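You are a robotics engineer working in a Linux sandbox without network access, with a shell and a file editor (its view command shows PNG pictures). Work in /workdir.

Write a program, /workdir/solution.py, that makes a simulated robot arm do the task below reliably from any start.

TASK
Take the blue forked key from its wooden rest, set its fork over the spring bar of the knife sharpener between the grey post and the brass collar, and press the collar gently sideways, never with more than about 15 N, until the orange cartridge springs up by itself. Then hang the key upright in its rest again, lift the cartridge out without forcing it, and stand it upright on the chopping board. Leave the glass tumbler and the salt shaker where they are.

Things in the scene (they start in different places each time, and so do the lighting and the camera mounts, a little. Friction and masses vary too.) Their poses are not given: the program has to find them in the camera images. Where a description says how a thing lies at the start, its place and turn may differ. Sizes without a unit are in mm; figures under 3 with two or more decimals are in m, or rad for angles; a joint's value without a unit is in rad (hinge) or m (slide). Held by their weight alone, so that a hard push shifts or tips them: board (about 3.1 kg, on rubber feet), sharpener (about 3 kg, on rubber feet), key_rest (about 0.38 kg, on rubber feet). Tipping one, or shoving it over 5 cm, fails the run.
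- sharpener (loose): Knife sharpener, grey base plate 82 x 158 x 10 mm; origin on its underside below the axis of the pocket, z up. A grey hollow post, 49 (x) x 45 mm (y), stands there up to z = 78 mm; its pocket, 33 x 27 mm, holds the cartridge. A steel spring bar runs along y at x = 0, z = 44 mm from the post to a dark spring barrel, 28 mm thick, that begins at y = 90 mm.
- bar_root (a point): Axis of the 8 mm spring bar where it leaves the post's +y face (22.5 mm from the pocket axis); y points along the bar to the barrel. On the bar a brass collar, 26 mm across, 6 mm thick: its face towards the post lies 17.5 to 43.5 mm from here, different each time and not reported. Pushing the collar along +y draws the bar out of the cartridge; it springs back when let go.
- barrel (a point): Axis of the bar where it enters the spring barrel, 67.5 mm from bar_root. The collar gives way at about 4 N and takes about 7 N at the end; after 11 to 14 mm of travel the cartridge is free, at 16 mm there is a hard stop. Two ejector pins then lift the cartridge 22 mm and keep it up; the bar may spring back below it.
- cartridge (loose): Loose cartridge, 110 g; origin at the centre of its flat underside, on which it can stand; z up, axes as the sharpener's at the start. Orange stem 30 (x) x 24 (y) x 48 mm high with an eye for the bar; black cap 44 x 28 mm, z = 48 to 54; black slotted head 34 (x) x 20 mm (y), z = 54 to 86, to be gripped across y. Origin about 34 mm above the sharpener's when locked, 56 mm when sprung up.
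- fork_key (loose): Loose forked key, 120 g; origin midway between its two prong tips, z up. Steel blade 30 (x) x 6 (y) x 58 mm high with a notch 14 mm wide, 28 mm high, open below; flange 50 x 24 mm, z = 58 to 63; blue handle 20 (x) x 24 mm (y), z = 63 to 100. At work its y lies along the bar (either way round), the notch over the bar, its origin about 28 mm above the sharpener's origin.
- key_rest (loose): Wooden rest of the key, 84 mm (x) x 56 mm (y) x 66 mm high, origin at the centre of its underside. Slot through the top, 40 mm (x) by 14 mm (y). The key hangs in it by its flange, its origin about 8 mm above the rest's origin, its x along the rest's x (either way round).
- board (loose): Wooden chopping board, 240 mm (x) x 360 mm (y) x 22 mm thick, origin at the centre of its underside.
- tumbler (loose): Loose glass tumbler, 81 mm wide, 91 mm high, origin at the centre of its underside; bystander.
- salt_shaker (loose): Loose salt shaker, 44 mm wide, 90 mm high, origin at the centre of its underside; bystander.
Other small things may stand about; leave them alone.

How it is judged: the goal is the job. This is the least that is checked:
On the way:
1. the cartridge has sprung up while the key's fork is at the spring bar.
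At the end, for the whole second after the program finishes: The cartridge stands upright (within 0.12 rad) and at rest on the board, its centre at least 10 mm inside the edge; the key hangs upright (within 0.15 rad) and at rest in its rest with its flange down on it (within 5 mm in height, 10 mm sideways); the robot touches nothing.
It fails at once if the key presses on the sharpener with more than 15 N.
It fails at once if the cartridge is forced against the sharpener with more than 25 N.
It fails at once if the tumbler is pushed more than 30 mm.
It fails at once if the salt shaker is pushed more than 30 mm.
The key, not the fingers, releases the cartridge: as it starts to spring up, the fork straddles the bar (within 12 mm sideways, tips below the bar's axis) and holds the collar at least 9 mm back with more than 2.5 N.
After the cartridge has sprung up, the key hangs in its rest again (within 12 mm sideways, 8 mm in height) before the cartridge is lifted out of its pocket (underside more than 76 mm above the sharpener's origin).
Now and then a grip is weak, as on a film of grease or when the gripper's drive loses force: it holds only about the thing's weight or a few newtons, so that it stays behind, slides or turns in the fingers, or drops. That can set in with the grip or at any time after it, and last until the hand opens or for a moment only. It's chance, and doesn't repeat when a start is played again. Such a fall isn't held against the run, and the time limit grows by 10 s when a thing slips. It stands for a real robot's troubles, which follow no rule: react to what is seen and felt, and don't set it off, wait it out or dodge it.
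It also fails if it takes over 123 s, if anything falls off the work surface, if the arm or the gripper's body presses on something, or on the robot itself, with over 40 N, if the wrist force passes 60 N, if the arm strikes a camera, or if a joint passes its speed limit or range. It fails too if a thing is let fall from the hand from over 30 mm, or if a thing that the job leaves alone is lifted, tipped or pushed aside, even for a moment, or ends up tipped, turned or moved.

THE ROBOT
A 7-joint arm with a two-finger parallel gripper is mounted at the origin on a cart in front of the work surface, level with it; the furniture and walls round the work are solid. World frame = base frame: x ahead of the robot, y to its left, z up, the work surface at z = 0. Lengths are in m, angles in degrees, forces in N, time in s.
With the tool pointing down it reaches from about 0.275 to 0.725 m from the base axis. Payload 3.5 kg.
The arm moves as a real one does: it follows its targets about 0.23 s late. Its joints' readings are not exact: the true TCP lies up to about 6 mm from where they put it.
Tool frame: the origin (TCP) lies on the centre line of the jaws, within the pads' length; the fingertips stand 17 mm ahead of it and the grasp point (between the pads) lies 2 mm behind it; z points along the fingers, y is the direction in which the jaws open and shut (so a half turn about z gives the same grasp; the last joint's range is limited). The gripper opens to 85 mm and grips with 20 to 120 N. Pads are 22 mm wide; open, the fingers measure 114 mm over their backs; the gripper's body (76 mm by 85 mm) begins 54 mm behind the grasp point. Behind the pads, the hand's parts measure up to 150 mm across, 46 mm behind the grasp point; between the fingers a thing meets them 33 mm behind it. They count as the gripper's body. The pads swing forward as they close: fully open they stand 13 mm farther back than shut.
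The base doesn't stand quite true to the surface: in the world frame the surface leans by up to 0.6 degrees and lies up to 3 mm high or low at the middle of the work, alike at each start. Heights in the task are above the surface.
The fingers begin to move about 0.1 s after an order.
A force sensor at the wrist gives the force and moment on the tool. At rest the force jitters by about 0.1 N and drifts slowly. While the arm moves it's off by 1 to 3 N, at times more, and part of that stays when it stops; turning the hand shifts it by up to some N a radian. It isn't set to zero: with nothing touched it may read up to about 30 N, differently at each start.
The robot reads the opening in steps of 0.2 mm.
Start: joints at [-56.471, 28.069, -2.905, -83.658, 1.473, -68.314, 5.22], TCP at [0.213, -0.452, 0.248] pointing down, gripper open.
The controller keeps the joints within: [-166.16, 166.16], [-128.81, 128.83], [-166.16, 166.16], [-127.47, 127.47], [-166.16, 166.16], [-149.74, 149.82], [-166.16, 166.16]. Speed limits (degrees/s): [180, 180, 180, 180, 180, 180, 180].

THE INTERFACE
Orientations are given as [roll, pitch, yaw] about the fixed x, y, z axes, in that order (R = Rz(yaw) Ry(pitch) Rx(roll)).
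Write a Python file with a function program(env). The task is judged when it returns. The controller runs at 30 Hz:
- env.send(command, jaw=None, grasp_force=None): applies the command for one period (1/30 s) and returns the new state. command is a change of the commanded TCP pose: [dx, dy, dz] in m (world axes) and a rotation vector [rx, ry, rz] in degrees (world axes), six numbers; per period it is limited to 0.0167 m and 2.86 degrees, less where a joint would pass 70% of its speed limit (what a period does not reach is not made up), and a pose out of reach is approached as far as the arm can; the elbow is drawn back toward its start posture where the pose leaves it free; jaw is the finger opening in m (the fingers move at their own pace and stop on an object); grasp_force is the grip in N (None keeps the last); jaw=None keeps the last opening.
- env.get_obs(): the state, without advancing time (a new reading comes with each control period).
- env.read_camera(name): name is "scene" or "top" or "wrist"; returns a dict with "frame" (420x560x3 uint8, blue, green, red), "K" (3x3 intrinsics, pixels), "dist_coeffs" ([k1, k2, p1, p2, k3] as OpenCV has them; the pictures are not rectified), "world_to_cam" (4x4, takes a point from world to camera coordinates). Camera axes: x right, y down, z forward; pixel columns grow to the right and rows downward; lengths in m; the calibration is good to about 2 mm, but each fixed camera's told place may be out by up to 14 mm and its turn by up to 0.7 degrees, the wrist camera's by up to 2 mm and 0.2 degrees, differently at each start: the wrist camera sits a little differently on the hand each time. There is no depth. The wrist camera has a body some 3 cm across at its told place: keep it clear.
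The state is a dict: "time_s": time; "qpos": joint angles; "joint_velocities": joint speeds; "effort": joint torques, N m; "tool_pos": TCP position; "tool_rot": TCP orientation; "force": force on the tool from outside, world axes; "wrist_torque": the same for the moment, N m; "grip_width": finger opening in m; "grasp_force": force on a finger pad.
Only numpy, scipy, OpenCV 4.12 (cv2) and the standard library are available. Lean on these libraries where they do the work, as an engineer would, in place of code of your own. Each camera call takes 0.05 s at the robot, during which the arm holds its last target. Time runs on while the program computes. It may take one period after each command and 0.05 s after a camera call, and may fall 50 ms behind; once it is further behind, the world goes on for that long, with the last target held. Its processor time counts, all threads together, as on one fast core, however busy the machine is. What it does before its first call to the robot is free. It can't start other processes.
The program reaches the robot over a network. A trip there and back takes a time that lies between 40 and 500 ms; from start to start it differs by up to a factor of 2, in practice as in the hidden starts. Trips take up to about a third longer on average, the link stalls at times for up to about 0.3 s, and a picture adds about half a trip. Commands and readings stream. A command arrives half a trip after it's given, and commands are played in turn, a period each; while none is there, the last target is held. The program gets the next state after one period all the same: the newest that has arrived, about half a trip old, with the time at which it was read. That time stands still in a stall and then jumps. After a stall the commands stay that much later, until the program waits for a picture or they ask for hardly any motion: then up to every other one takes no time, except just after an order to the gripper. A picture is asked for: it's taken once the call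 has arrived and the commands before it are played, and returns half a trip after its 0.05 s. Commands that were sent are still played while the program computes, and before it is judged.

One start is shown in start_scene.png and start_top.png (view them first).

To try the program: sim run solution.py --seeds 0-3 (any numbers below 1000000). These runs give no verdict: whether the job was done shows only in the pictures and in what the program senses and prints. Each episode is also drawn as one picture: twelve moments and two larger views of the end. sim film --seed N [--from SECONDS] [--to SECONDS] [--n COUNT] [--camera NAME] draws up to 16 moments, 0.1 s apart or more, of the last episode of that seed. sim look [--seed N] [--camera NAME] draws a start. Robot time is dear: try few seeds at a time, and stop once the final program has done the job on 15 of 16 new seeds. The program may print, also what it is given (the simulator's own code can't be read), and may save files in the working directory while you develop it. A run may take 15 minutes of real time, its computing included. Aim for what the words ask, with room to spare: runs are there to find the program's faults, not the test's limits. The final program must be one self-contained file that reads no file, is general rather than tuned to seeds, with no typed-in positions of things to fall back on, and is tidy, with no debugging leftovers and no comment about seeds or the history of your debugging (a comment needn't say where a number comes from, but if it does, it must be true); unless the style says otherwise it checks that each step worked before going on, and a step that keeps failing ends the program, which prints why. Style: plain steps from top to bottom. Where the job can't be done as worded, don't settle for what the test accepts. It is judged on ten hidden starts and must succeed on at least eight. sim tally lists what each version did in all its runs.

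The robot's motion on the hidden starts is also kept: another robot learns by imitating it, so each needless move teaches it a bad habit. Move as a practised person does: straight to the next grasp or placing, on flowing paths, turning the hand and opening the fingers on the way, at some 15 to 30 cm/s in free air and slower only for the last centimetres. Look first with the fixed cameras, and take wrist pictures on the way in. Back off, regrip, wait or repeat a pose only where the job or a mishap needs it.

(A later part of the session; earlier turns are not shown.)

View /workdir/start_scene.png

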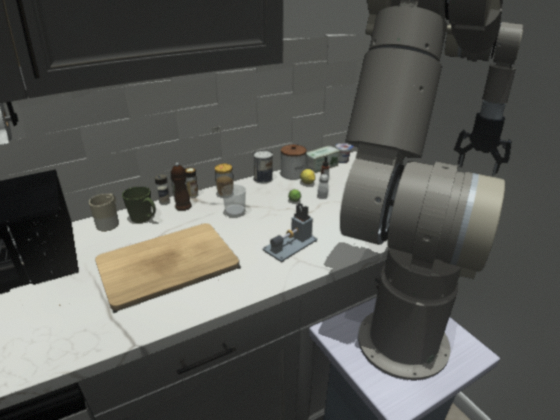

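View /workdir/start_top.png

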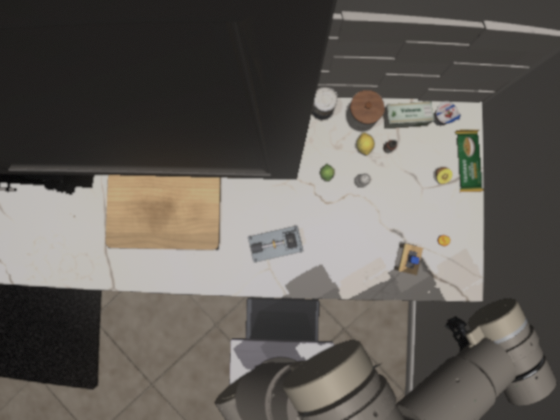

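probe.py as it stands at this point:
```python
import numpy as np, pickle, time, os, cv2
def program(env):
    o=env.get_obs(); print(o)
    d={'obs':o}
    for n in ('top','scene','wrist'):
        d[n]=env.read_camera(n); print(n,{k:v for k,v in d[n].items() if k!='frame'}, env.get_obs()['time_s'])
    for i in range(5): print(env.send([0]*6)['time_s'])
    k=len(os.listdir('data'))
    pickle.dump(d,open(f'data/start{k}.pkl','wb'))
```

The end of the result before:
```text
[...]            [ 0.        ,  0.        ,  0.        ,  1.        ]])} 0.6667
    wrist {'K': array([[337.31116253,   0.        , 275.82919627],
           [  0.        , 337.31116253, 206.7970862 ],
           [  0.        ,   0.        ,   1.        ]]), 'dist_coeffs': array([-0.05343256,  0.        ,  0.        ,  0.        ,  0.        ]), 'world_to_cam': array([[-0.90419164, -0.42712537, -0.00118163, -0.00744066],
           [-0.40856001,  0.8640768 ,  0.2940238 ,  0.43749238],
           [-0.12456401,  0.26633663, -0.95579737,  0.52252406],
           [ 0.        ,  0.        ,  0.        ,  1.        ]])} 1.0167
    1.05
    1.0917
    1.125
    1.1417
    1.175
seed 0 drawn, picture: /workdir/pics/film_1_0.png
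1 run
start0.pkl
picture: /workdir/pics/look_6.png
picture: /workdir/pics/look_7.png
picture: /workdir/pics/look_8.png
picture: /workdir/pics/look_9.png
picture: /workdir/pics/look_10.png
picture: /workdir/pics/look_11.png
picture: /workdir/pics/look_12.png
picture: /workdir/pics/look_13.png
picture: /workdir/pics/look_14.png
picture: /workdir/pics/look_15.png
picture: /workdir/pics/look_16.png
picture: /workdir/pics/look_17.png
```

```bash
cd /workdir; python3 -c "
import cv2,numpy as np
ims=[cv2.resize(cv2.imread(f'pics/look_{i}.png')[90:330,40:520],None,fx=1.35,fy=1.35,interpolation=cv2.INTER_CUBIC) for i in range(6,18)]
cv2.imwrite('m.png',np.vstack([np.hstack(ims[i:i+3]) for i in range(0,12,3)]))"
```

View /workdir/m.png

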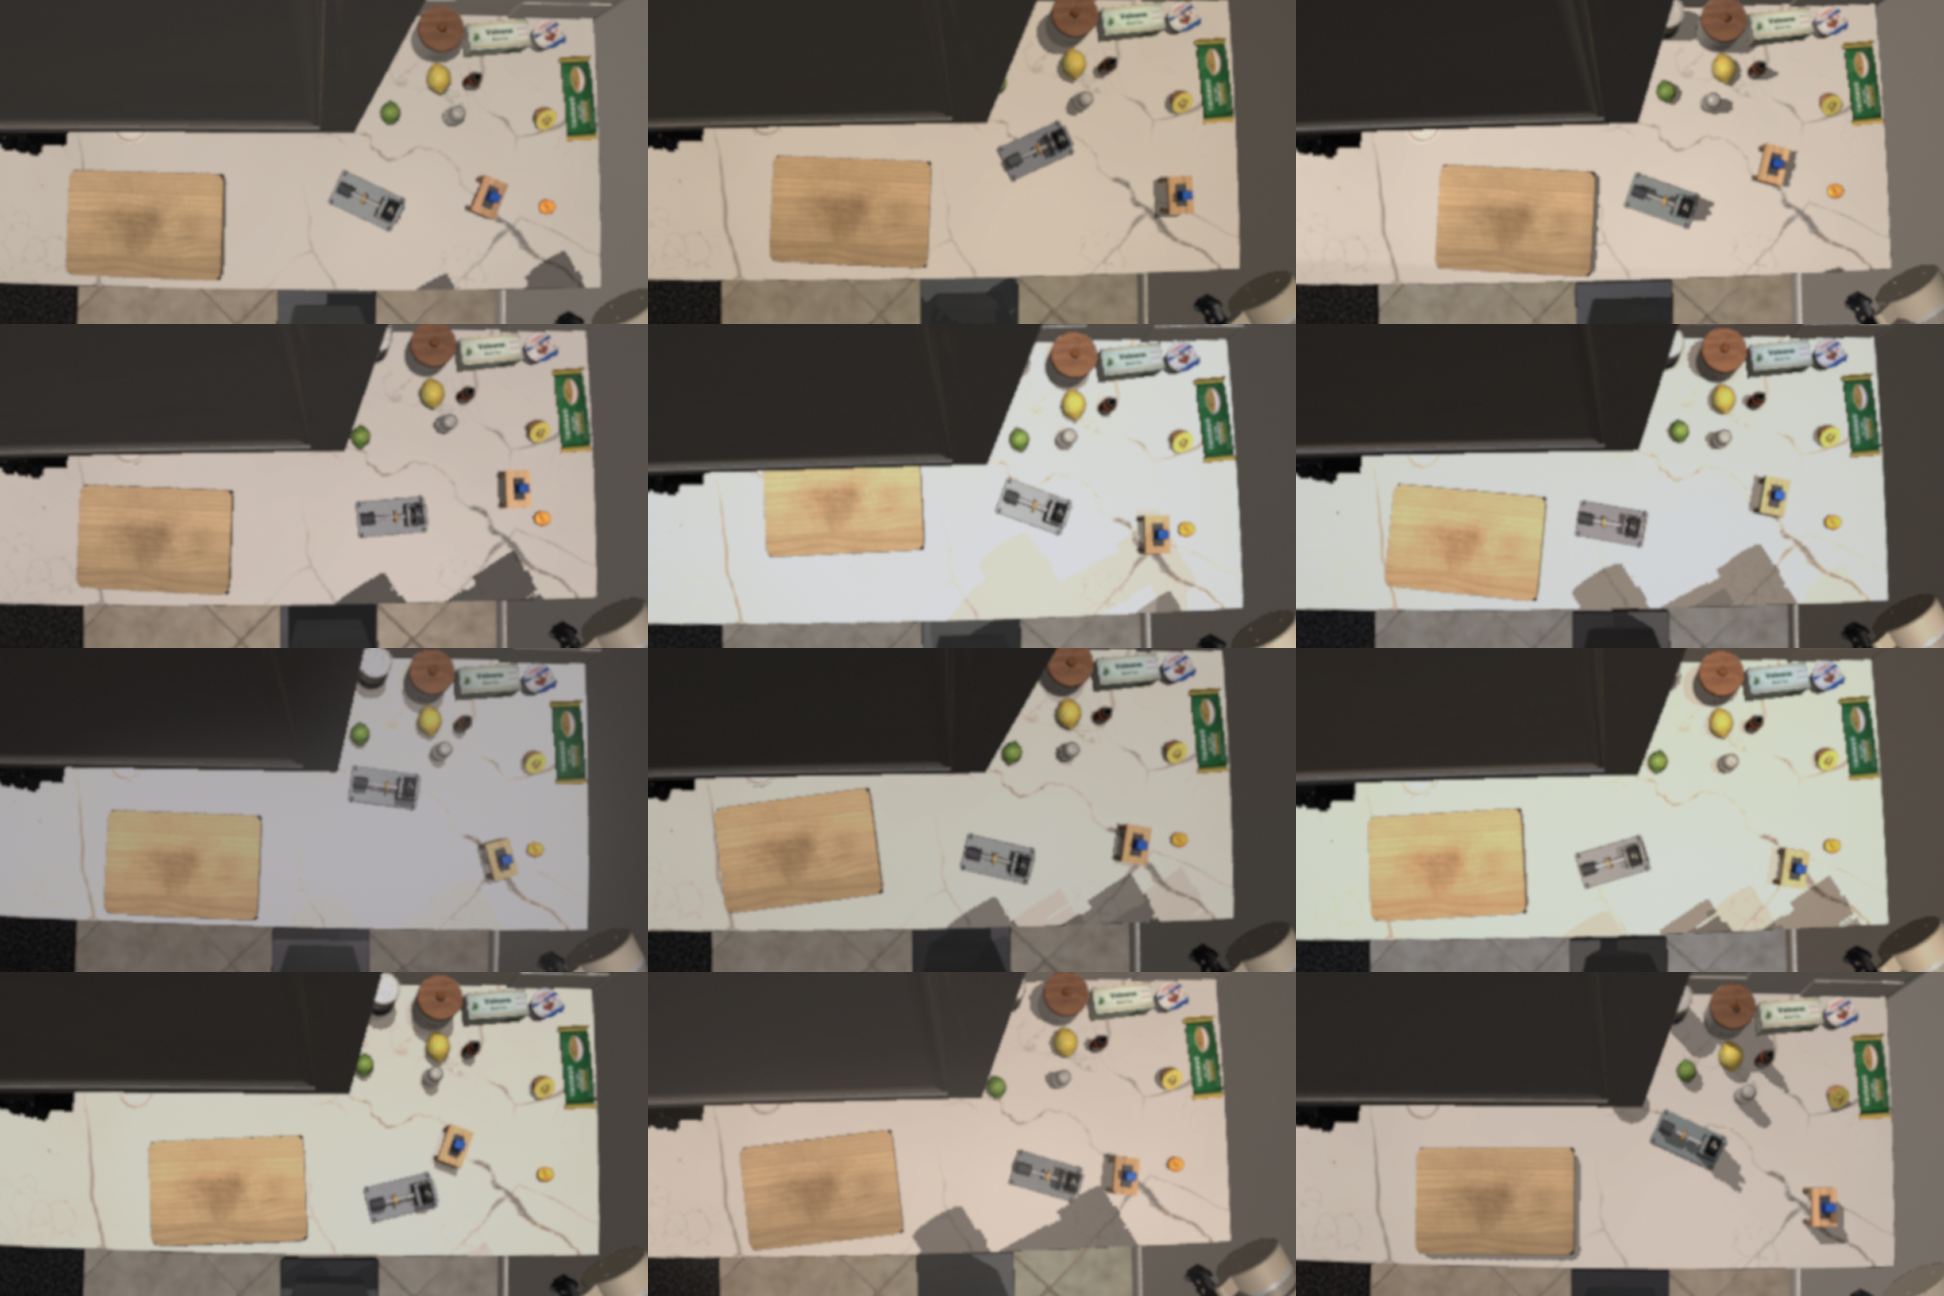

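```bash
cd /workdir; cat > t.py <<'E'
import pickle,numpy as np,cv2
from scipy.spatial.transform import Rotation as R
np.set_printoptions(precision=4,suppress=True)
d=pickle.load(open('data/start0.pkl','rb'))
o=d['obs'];T=np.eye(4);T[:3,:3]=R.from_euler('xyz',o['tool_rot'],degrees=True).as_matrix();T[:3,3]=o['tool_pos']
print(np.linalg.inv(T)@np.linalg.inv(d['wrist']['world_to_cam']))
for n in('top','scene'):print(np.linalg.inv(d[n]['world_to_cam'])[:3,3])
c=d['top']
xs=np.arange(.7,.3,-.0007);ys=np.arange(.2,-.5,-.0007)
X,Y=np.meshgrid(xs,ys,indexing='ij');P=np.stack([X,Y,0*X+.06],-1).reshape(-1,3)
W=c['world_to_cam'];uv=cv2.projectPoints(P@W[:3,:3].T+W[:3,3],np.zeros(3),np.zeros(3),c['K'],c['dist_coeffs'])[0].reshape(*X.shape,2).astype('f4')
cv2.imwrite('m.png',cv2.remap(c['frame'],uv,None,cv2.INTER_CUBIC))
E
python3 t.py
```

View /workdir/m.png

```text
[[ 0.0004 -0.9578 -0.2876  0.0739]
 [ 1.      0.0004  0.0001  0.0079]
 [ 0.     -0.2876  0.9578 -0.1252]
 [ 0.      0.      0.      1.    ]]
[0.4895 0.0399 1.3738]
[-0.4089  0.5476  0.7035]
```

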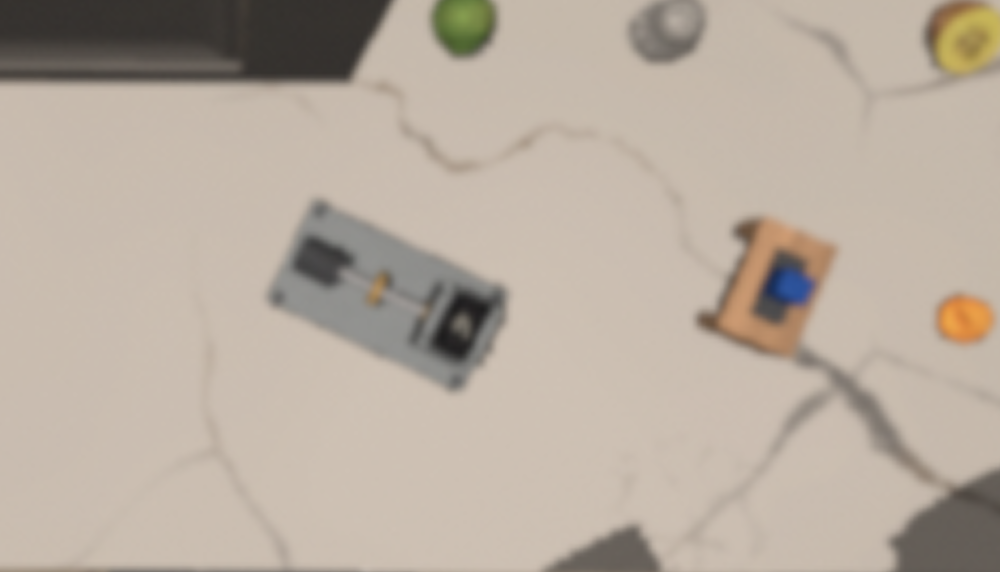

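```bash
cd /workdir; cat > probe.py <<'E'
import numpy as np, pickle, time, os, cv2
from scipy.spatial.transform import Rotation as R
def program(env):
    o=env.get_obs(); log=[];pics=[]
    cur=[o['tool_pos'].copy(),R.from_euler('xyz',o['tool_rot'],degrees=True)]
    def step(p,r,**k):
        o=env.send(np.r_[p-cur[0],(r*cur[1].inv()).as_rotvec(degrees=True)],**k);cur[:]=p,r;log.append((p,o));return o
    def go(p,yaw,T,**k):
        p0,r0=cur;r1=R.from_euler('xyz',[180,0,yaw],degrees=True);w=(r1*r0.inv()).as_rotvec();n=int(T*30)
        for i in range(1,n+1):
            s=i/n;s=s**3*(10-15*s+6*s*s)
            step(p0+(np.array(p)-p0)*s,R.from_rotvec(w*s)*r0,**k)
    def hold(T,**k):
        for i in range(int(T*30)):step(*cur,**k)
    def pic():
        c=env.read_camera('wrist');o=step(*cur);pics.append((c,o));print(o['time_s'],o['tool_pos']-cur[0],o['tool_rot'],o['force'],o['qpos'].round(),o['grip_width'])
    go([.499,-.3425,.20],-110,2,jaw=.05);pic();hold(.7);pic()
    go([.499,-.3425,.15],-110,.8);pic();hold(.5);pic()
    go([.499,-.3425,.24],-110,.8)
    go([.49,-.085,.24],-115,1.5);pic();hold(.7);pic()
    go([.51,-.04,.17],-115,1);hold(.5);pic()
    go([.475,-.118,.22],-25,2);hold(.5);pic()
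    go([.475,-.118,.18],-25,.6,jaw=0);hold(.8);pic()
    pickle.dump((log,pics),open('data/p1.pkl','wb'))
E
sim run probe.py --seeds 0; python3 -c "
import pickle,cv2,numpy as np
log,p=pickle.load(open('data/p1.pkl','rb'))
ims=[cv2.resize(p[i][0]['frame'],None,fx=1.5,fy=1.5,interpolation=cv2.INTER_CUBIC) for i in (0,3,5,6,7,8)]
cv2.imwrite('m.png',np.vstack([np.hstack(ims[i:i+2]) for i in range(0,6,2)]))"
```

View /workdir/m.png

```text
seed 0: ran (17.62 s)
  peaks (forces smoothed over 0.04 s; joint_speed as a share of its limit): {'wrist_N': 1.03, 'joint_speed': 0.47}
  printed:
    2.3083 [-0.00126215 -0.00344459  0.00208276] [ 179.91754949   -0.36450106 -109.82049689] [ 12.93914677  15.82278494 -30.41742702] [-29.  44.  -1. -63.   0. -72.  80.] 0.049965999999999997
    3.4667 [ 0.0003859  -0.00296032  0.00222949] [ 179.92472038   -0.37605093 -110.06124884] [ 13.16536728  15.6646267  -30.71153559] [-30.  44.   1. -64.  -1. -72.  81.] 0.049965999999999997
    4.7 [ 0.00039108 -0.00296614  0.00402275] [ 179.91543714   -0.37696572 -110.06001294] [ 12.98905487  15.61116985 -30.51282911] [-30.  46.   1. -68.  -1. -66.  82.] 0.049965999999999997
    5.6333 [ 0.00024081 -0.00289337  0.00154605] [ 179.87289295   -0.36956599 -110.06105757] [ 12.98697218  15.65041219 -30.41446166] [-30.  46.   2. -69.  -2. -66.  82.] 0.049965999999999997
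    8.35 [ 0.00069659 -0.00563558  0.00273229] [ 179.98192555   -0.38572383 -114.96888336] [ 13.20516481  14.84318546 -30.15301997] [ -2.  28.  -2. -85.   1. -67. 111.] 0.049965999999999997
    9.45 [-8.95666254e-05 -2.96385126e-03  2.46294677e-03] [ 179.94019775   -0.37755345 -115.0749968 ] [ 13.4606836   15.00017685 -30.49421575] [ -2.  28.  -2. -85.   1. -67. 111.] 0.049965999999999997
    11.375 [ 0.0004346  -0.00281612  0.0022675 ] [ 179.92896688   -0.36519724 -115.06583838] [ 13.21418155  14.82564473 -30.66523715] [  3.  34.  -2. -88.   1. -58. 116.] 0.049965999999999997
    14.3 [ 0.00044139 -0.00299892  0.00222999] [179.93324798  -0.38632926 -25.06765437] [  5.02437863  17.76877598 -30.3198394 ] [-12.  25.   6. -92.  -3. -62.  20.] 0.049965999999999997
    16.075 [ 0.00067411 -0.00300882  0.00219418] [179.95031814  -0.42196175 -25.06375112] [  5.14283517  17.65655185 -30.28018249] [ -9.  29.   1. -94.  -1. -57.  18.] 0.0
seed 0 drawn, picture: /workdir/pics/film_2_0.png
1 run
```

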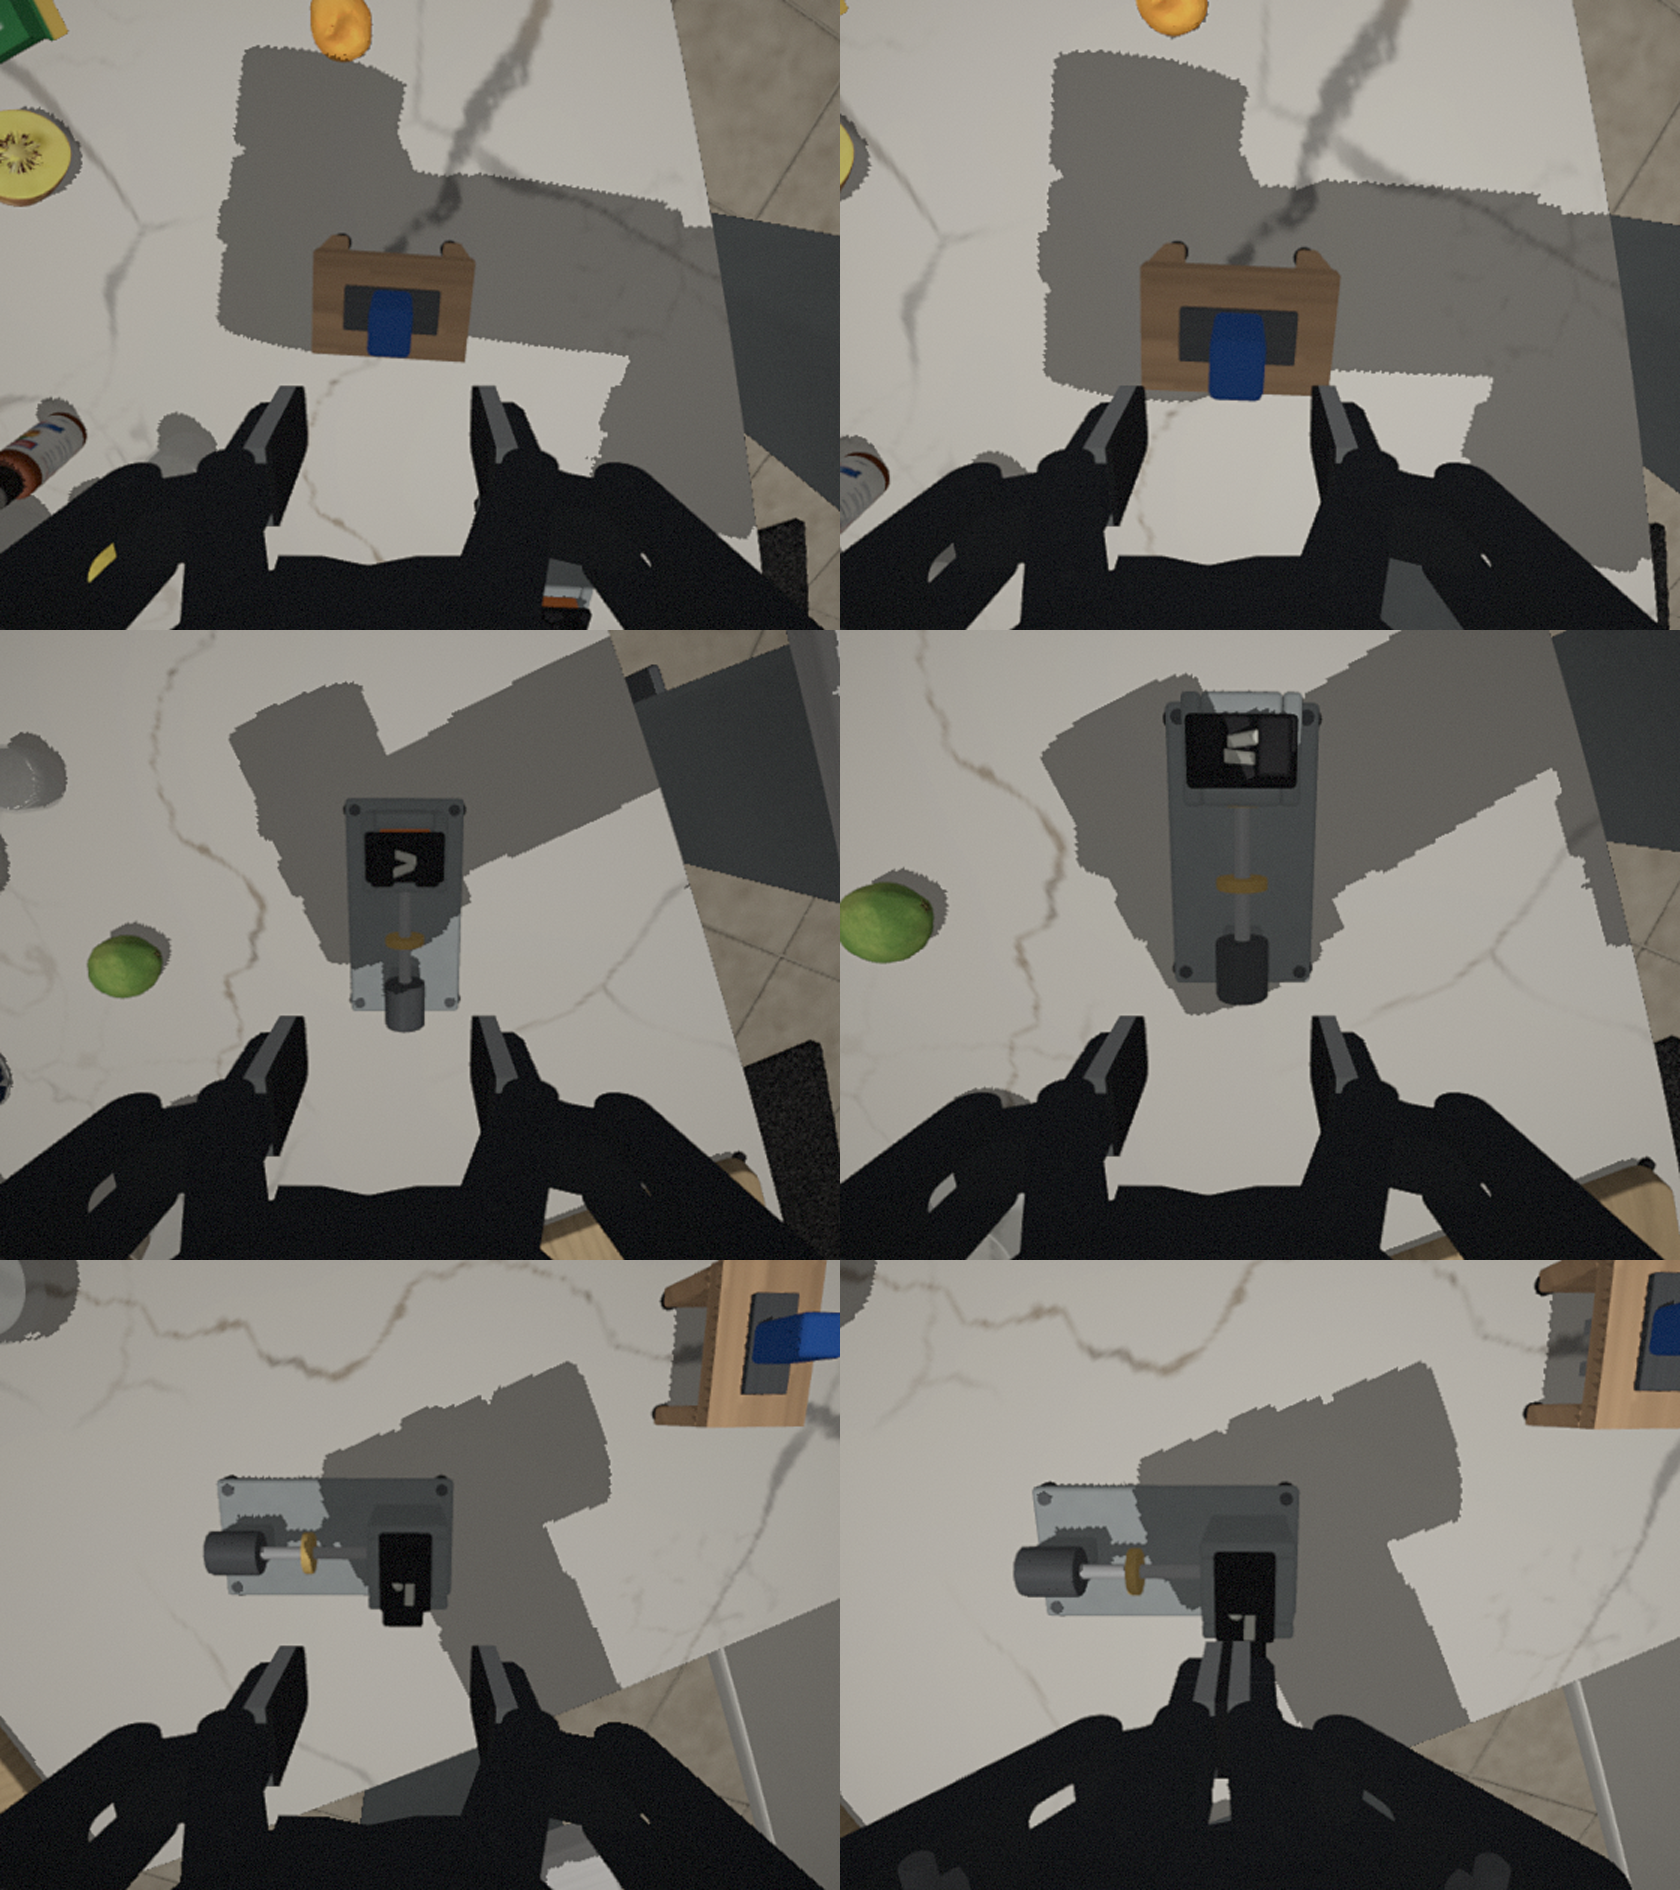

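```bash
cd /workdir; cat > t.py <<'E'
import pickle,numpy as np,cv2
from scipy.spatial.transform import Rotation as R
np.set_printoptions(precision=2,suppress=True,linewidth=200)
log,pics=pickle.load(open('data/p1.pkl','rb'))
for i,(p,o) in enumerate(log[:260]):
    if i<12 or i%5==0: print(i,round(o['time_s'],2),p*1000,(o['tool_pos']-p)*1000,o['tool_rot'],o['force'],o['wrist_torque'],round(o['grip_width']*1000,1))
for c,o in pics:
    T=np.eye(4);T[:3,:3]=R.from_euler('xyz',o['tool_rot'],degrees=True).as_matrix();T[:3,3]=o['tool_pos']
    M=np.linalg.inv(T)@np.linalg.inv(c['world_to_cam']);print(M[:3,3]*1000,R.from_matrix(M[:3,:3]).as_euler('xyz',degrees=True))
E
python3 t.py; python3 -c "import matplotlib"
```

View /workdir/pics/film_2_0.png

```text
0 0.0 [ 212.47 -449.4   246.05] [-0.01 -0.    0.  ] [-179.93    0.38  -64.74] [  9.27  18.11 -30.36] [ 0.55 -0.04  0.14] 85.3
1 0.0 [ 212.56 -449.37  246.04] [-0.1  -0.04  0.02] [-179.93    0.38  -64.74] [  9.27  18.11 -30.36] [ 0.55 -0.04  0.14] 85.3
2 0.0 [ 212.79 -449.28  246.  ] [-0.33 -0.12  0.05] [-179.93    0.38  -64.74] [  9.27  18.11 -30.36] [ 0.55 -0.04  0.14] 85.3
3 0.02 [ 213.23 -449.12  245.93] [-0.75 -0.28  0.12] [-179.93    0.38  -64.73] [  9.4   18.13 -30.31] [ 0.56 -0.02  0.15] 85.3
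4 0.05 [ 213.92 -448.86  245.82] [-1.45 -0.54  0.24] [-179.93    0.38  -64.73] [  9.34  18.1  -30.31] [ 0.57 -0.04  0.14] 85.3
5 0.1 [ 214.91 -448.49  245.66] [-2.5  -0.93  0.41] [-179.94    0.38  -64.74] [  9.19  18.   -30.3 ] [ 0.55 -0.02  0.15] 85.3
6 0.13 [ 216.25 -447.99  245.45] [-3.82 -1.43  0.62] [-179.94    0.38  -64.74] [  9.15  17.98 -30.25] [ 0.55 -0.03  0.16] 85.3
7 0.17 [ 217.97 -447.35  245.17] [-5.51 -2.06  0.9 ] [-179.93    0.38  -64.74] [  9.34  18.15 -30.25] [ 0.56 -0.03  0.14] 85.3
8 0.19 [ 220.09 -446.56  244.83] [-7.62 -2.85  1.24] [-179.93    0.38  -64.73] [  9.32  18.15 -30.28] [ 0.55 -0.04  0.15] 85.3
9 0.23 [ 222.63 -445.61  244.42] [-10.18  -3.81   1.66] [-179.94    0.38  -64.74] [  9.19  18.1  -30.76] [ 0.56 -0.03  0.15] 84.8
10 0.25 [ 225.62 -444.5   243.94] [-13.18  -4.93   2.14] [-179.94    0.38  -64.74] [  9.11  17.93 -30.56] [ 0.56 -0.04  0.15] 82.0
11 0.27 [ 229.06 -443.21  243.39] [-16.63  -6.21   2.7 ] [-179.94    0.38  -64.74] [  9.16  17.99 -30.4 ] [ 0.56 -0.02  0.14] 79.8
15 0.43 [ 247.38 -436.38  240.44] [-34.25 -13.22   5.92] [-179.94    0.33  -64.99] [  8.84  17.84 -30.43] [ 0.55 -0.01  0.14] 56.6
20 0.6 [ 279.85 -424.27  235.22] [-60.78 -25.03  12.63] [-179.98   -0.    -65.94] [  8.54  17.82 -30.29] [ 0.56 -0.    0.15] 50.0
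25 0.74 [ 320.34 -409.16  228.72] [-90.36 -36.51  17.39] [179.93  -0.04 -67.72] [  8.2   17.71 -30.57] [0.57 0.   0.15] 50.0
30 0.93 [ 364.68 -392.61  221.59] [-107.29  -43.06   20.08] [179.91  -0.07 -72.04] [  9.26  17.53 -31.17] [ 0.6  -0.01  0.16] 50.0
35 1.09 [ 408.04 -376.44  214.62] [-119.44  -47.84   22.01] [179.9   -0.1  -76.92] [  9.76  17.65 -30.37] [ 0.61 -0.04  0.16] 50.0
40 1.24 [ 445.76 -362.37  208.56] [-120.91  -49.15   22.26] [179.93  -0.21 -82.51] [ 10.06  18.02 -30.55] [ 0.65 -0.08  0.18] 50.0
45 1.44 [ 474.15 -351.77  203.99] [-97.65 -40.84  18.36] [179.92  -0.3  -90.63] [ 11.88  16.31 -30.68] [ 0.69 -0.13  0.2 ] 50.0
50 1.57 [ 491.37 -345.34  201.23] [-81.72 -34.67  15.56] [179.94  -0.29 -95.93] [ 11.86  16.94 -30.58] [ 0.69 -0.16  0.2 ] 50.0
55 1.76 [ 498.23 -342.79  200.12] [-48.68 -21.57   9.67] [ 179.93   -0.26 -102.05] [ 12.76  16.68 -31.18] [ 0.72 -0.2   0.21] 50.0
60 2.31 [ 499.  -342.5  200. ] [-1.26 -3.44  2.08] [ 179.92   -0.36 -109.82] [ 12.94  15.82 -30.42] [ 0.72 -0.23  0.19] 50.0
65 2.45 [ 499.  -342.5  200. ] [-0.16 -3.15  2.39] [ 179.95   -0.38 -110.01] [ 12.97  15.77 -30.73] [ 0.73 -0.22  0.2 ] 50.0
70 2.63 [ 499.  -342.5  200. ] [ 0.23 -3.04  2.29] [ 179.94   -0.38 -110.06] [ 12.99  15.62 -30.64] [ 0.73 -0.23  0.2 ] 50.0
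75 2.81 [ 499.  -342.5  200. ] [ 1.28 -2.39  1.98] [ 179.94   -0.38 -109.98] [ 13.21  15.73 -30.7 ] [ 0.73 -0.23  0.19] 50.0
80 3.0 [ 499.  -342.5  200. ] [ 0.71 -2.72  1.38] [ 179.85   -0.37 -110.03] [ 13.12  15.32 -30.69] [ 0.73 -0.22  0.2 ] 50.0
85 3.58 [ 499.  -342.5  199.2] [ 0.39 -3.    3.06] [ 179.93   -0.38 -110.06] [ 13.19  15.6  -30.63] [ 0.71 -0.22  0.21] 50.0
90 3.74 [ 499.   -342.5   189.51] [ 0.42 -2.99 12.72] [ 179.93   -0.38 -110.06] [ 13.13  15.54 -30.57] [ 0.72 -0.22  0.2 ] 50.0
95 3.91 [ 499.   -342.5   171.11] [ 0.47 -3.03 31.  ] [ 179.94   -0.39 -110.06] [ 13.32  15.71 -30.64] [ 0.72 -0.22  0.18] 50.0
100 4.08 [ 499.   -342.5   155.18] [ 0.91 -3.28 44.44] [-179.91   -0.41 -110.06] [ 13.18  15.72 -30.02] [ 0.76 -0.21  0.19] 50.0
105 4.22 [ 499.   -342.5   150.03] [ 1.11 -3.45 40.12] [-179.85   -0.42 -110.07] [ 13.53  15.22 -29.72] [ 0.73 -0.23  0.2 ] 50.0
110 4.81 [ 499.  -342.5  150. ] [ 0.61 -3.14  3.34] [ 179.97   -0.39 -110.06] [ 13.02  15.47 -30.52] [ 0.72 -0.23  0.21] 50.0
115 4.97 [ 499.  -342.5  150. ] [ 0.57 -3.09  2.71] [ 179.97   -0.39 -110.06] [ 13.08  15.55 -30.7 ] [ 0.73 -0.22  0.19] 50.0
120 5.15 [ 499.  -342.5  150. ] [ 0.48 -3.03  2.26] [ 179.94   -0.39 -110.06] [ 12.87  15.53 -30.61] [ 0.72 -0.22  0.19] 50.0
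125 5.7 [ 499.   -342.5   150.46] [ 0.34 -2.96  1.4 ] [ 179.9    -0.38 -110.06] [ 13.06  15.57 -30.46] [ 0.73 -0.21  0.19] 50.0
130 5.88 [ 499.  -342.5  163.7] [  0.4   -2.98 -11.59] [ 179.92   -0.38 -110.06] [ 13.21  15.55 -30.49] [ 0.73 -0.23  0.2 ] 50.0
135 6.03 [ 499.  -342.5  195. ] [  0.5   -3.01 -42.7 ] [ 179.94   -0.38 -110.06] [ 13.2   15.64 -30.68] [ 0.72 -0.21  0.19] 50.0
140 6.22 [ 499.  -342.5  226.3] [ -1.17  -1.9  -69.29] [ 179.67   -0.32 -110.05] [ 12.93  15.06 -31.52] [ 0.74 -0.21  0.19] 50.0
145 6.38 [ 499.   -342.5   239.54] [ -0.01  -2.73 -61.43] [ 179.84   -0.36 -110.06] [ 13.59  15.47 -31.16] [ 0.73 -0.24  0.19] 50.0
150 6.54 [ 498.98 -341.81  240.  ] [  0.76  -3.97 -31.08] [-180.     -0.41 -110.06] [ 12.6   15.11 -30.24] [ 0.73 -0.22  0.19] 50.0
155 6.67 [ 498.62 -331.62  240.  ] [  1.5  -14.5  -11.99] [-179.87   -0.44 -110.07] [ 13.78  15.54 -30.02] [ 0.72 -0.23  0.2 ] 50.0
160 6.87 [ 497.66 -304.21  240.  ] [  1.87 -41.34  -0.51] [ 179.99   -0.39 -110.08] [ 13.12  15.68 -30.26] [ 0.72 -0.21  0.2 ] 50.0
165 7.03 [ 496.14 -260.76  240.  ] [  2.76 -82.63   1.81] [ 179.96   -0.42 -110.31] [ 13.    14.14 -30.21] [ 0.65 -0.19  0.19] 50.0
170 7.22 [ 494.31 -208.39  240.  ] [   4.32 -115.91    1.83] [ 179.9    -0.41 -110.56] [ 12.97  15.29 -30.7 ] [ 0.68 -0.23  0.19] 50.0
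175 7.38 [ 492.52 -157.05  240.  ] [   5.65 -136.32    2.53] [ 179.93   -0.45 -111.12] [ 13.7   14.91 -30.52] [ 0.67 -0.25  0.19] 50.0
180 7.53 [ 491.1  -116.38  240.  ] [   6.36 -136.35    3.03] [ 179.96   -0.45 -111.83] [ 13.49  15.44 -30.58] [ 0.7  -0.24  0.2 ] 50.0
185 7.68 [490.26 -92.57 240.  ] [   5.96 -111.57    3.52] [-179.99   -0.43 -112.68] [ 12.47  15.28 -30.29] [ 0.73 -0.24  0.18] 50.0
190 7.85 [490.01 -85.21 240.  ] [  4.48 -70.37   3.82] [-179.96   -0.4  -113.52] [ 13.89  15.79 -30.2 ] [ 0.78 -0.24  0.19] 50.0
195 8.41 [490. -85. 240.] [ 0.56 -4.94  2.55] [ 179.97   -0.39 -115.04] [ 13.29  15.   -30.37] [ 0.74 -0.24  0.2 ] 50.0
200 8.59 [490. -85. 240.] [ 0.41 -3.88  2.29] [ 179.94   -0.39 -115.11] [ 13.49  15.04 -30.54] [ 0.75 -0.25  0.19] 50.0
205 8.75 [490. -85. 240.] [ 0.41 -3.41  2.24] [ 179.94   -0.39 -115.1 ] [ 13.52  15.04 -30.52] [ 0.74 -0.25  0.18] 50.0
210 8.92 [490. -85. 240.] [ 0.32 -3.16  2.29] [ 179.94   -0.38 -115.09] [ 13.42  15.   -30.46] [ 0.73 -0.26  0.18] 50.0
215 9.45 [490. -85. 240.] [-0.09 -2.96  2.46] [ 179.94   -0.38 -115.07] [ 13.46  15.   -30.49] [ 0.72 -0.25  0.19] 50.0
220 9.67 [490.71 -83.4  237.52] [-0.35 -4.57  4.79] [ 179.95   -0.37 -115.07] [ 13.27  14.83 -30.41] [ 0.72 -0.26  0.18] 50.0
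225 9.8 [494.2  -75.56 225.31] [ -3.78 -12.43  16.92] [ 179.94   -0.38 -115.06] [ 13.43  14.98 -30.52] [ 0.73 -0.24  0.19] 50.0
230 9.98 [500.  -62.5 205. ] [ -9.49 -25.19  36.84] [ 179.93   -0.39 -115.04] [ 13.02  14.9  -30.44] [ 0.71 -0.23  0.18] 50.0
235 10.18 [505.8  -49.44 184.69] [-11.77 -34.39  51.77] [-179.85   -0.31 -115.08] [ 13.42  15.06 -29.88] [ 0.72 -0.26  0.21] 50.0
240 10.31 [509.29 -41.6  172.48] [-13.09 -35.17  51.94] [-179.98   -0.37 -115.11] [ 13.26  14.48 -30.12] [ 0.71 -0.24  0.19] 50.0
245 10.48 [510. -40. 170.] [ -8.6  -24.16  33.82] [ 179.93   -0.44 -115.11] [ 13.8   14.89 -30.27] [ 0.73 -0.26  0.2 ] 50.0
250 10.66 [510. -40. 170.] [ -3.5  -11.4   14.97] [ 179.85   -0.42 -115.01] [ 14.08  14.75 -30.52] [ 0.75 -0.25  0.18] 50.0
255 10.82 [510. -40. 170.] [-0.79 -5.35  5.66] [ 179.88   -0.41 -115.02] [ 13.41  14.84 -30.74] [ 0.76 -0.26  0.2 ] 50.0
[  76.39   10.19 -124.96] [-16.77   0.02  89.18]
[  73.84    7.81 -125.17] [-16.71   0.01  89.98]
[  73.81    8.04 -131.19] [-16.74   0.08  89.98]
[  73.85    7.89 -124.78] [-16.72   0.04  89.98]
[  79.95    3.79 -126.18] [-16.76  -0.09  89.59]
[  73.81    7.74 -125.16] [-16.72  -0.    89.99]
[  73.46    7.7  -125.37] [-16.76  -0.01  89.92]
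[  73.78    7.91 -125.29] [-16.71  -0.01  89.99]
[  73.7     7.88 -125.16] [-16.75   0.01  89.97]
Traceback (most recent call last):
  File "<string>", line 1, in <module>
    import matplotlib
ModuleNotFoundError: No module named 'matplotlib'
```

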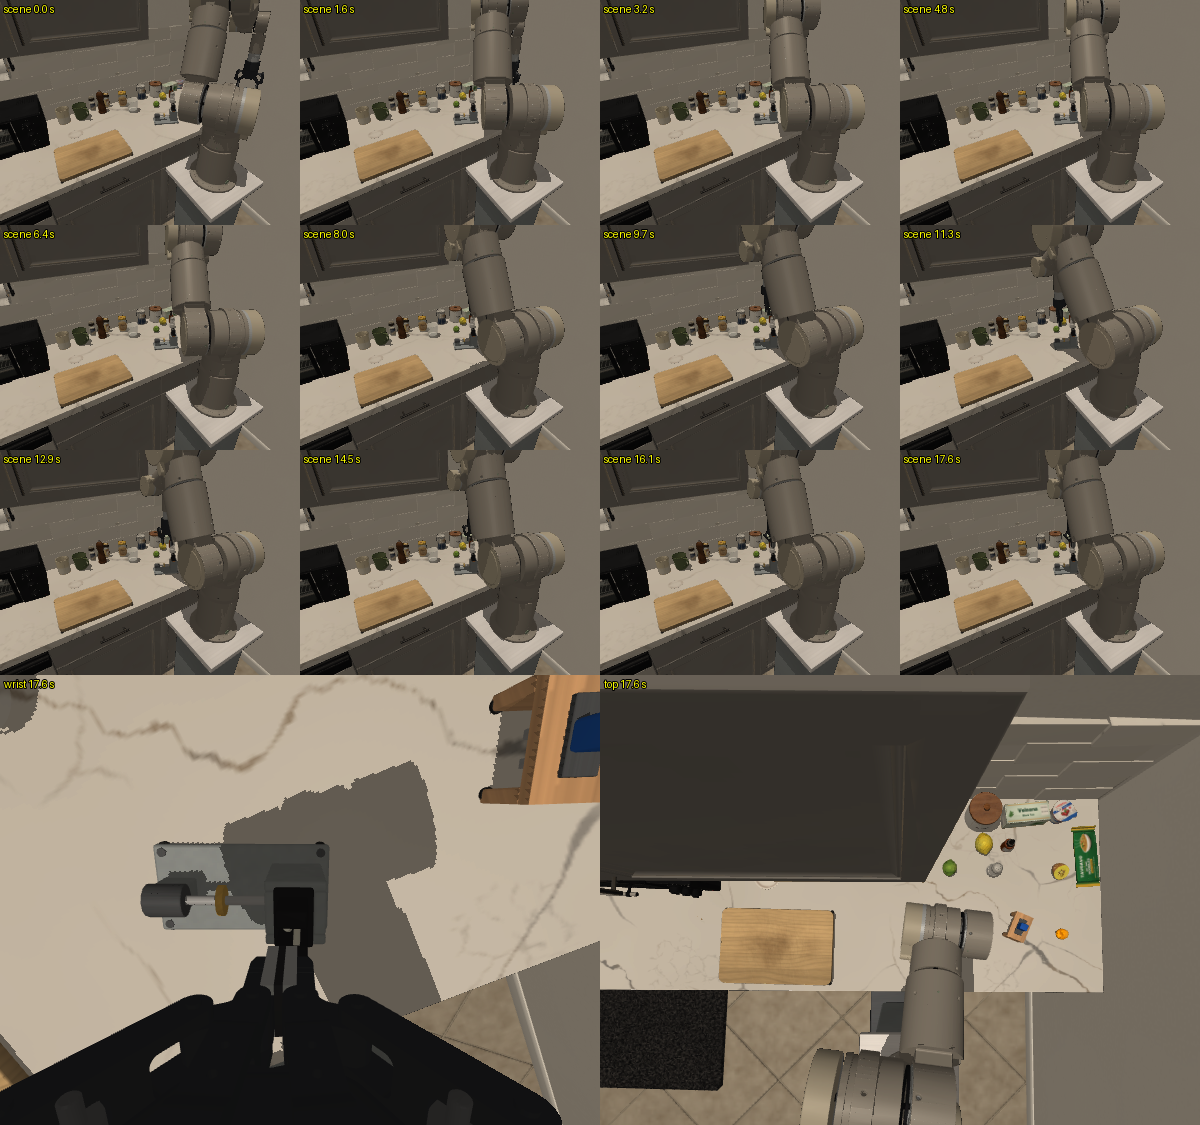

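```bash
cd /workdir; python3 -c "
import pickle,cv2,numpy as np
log,p=pickle.load(open('data/p1.pkl','rb'))
def z(i,x,y):
    f=p[i][0]['frame'][y:y+230,x:x+230]
    return cv2.resize((255*(f/255.)**.55).astype('u1'),None,fx=4,fy=4,interpolation=cv2.INTER_CUBIC)
cv2.imwrite('m.png',np.vstack([np.hstack([z(3,150,100),z(6,150,30)]),np.hstack([z(8,100,70),z(7,330,0)])]))"
```

View /workdir/m.png

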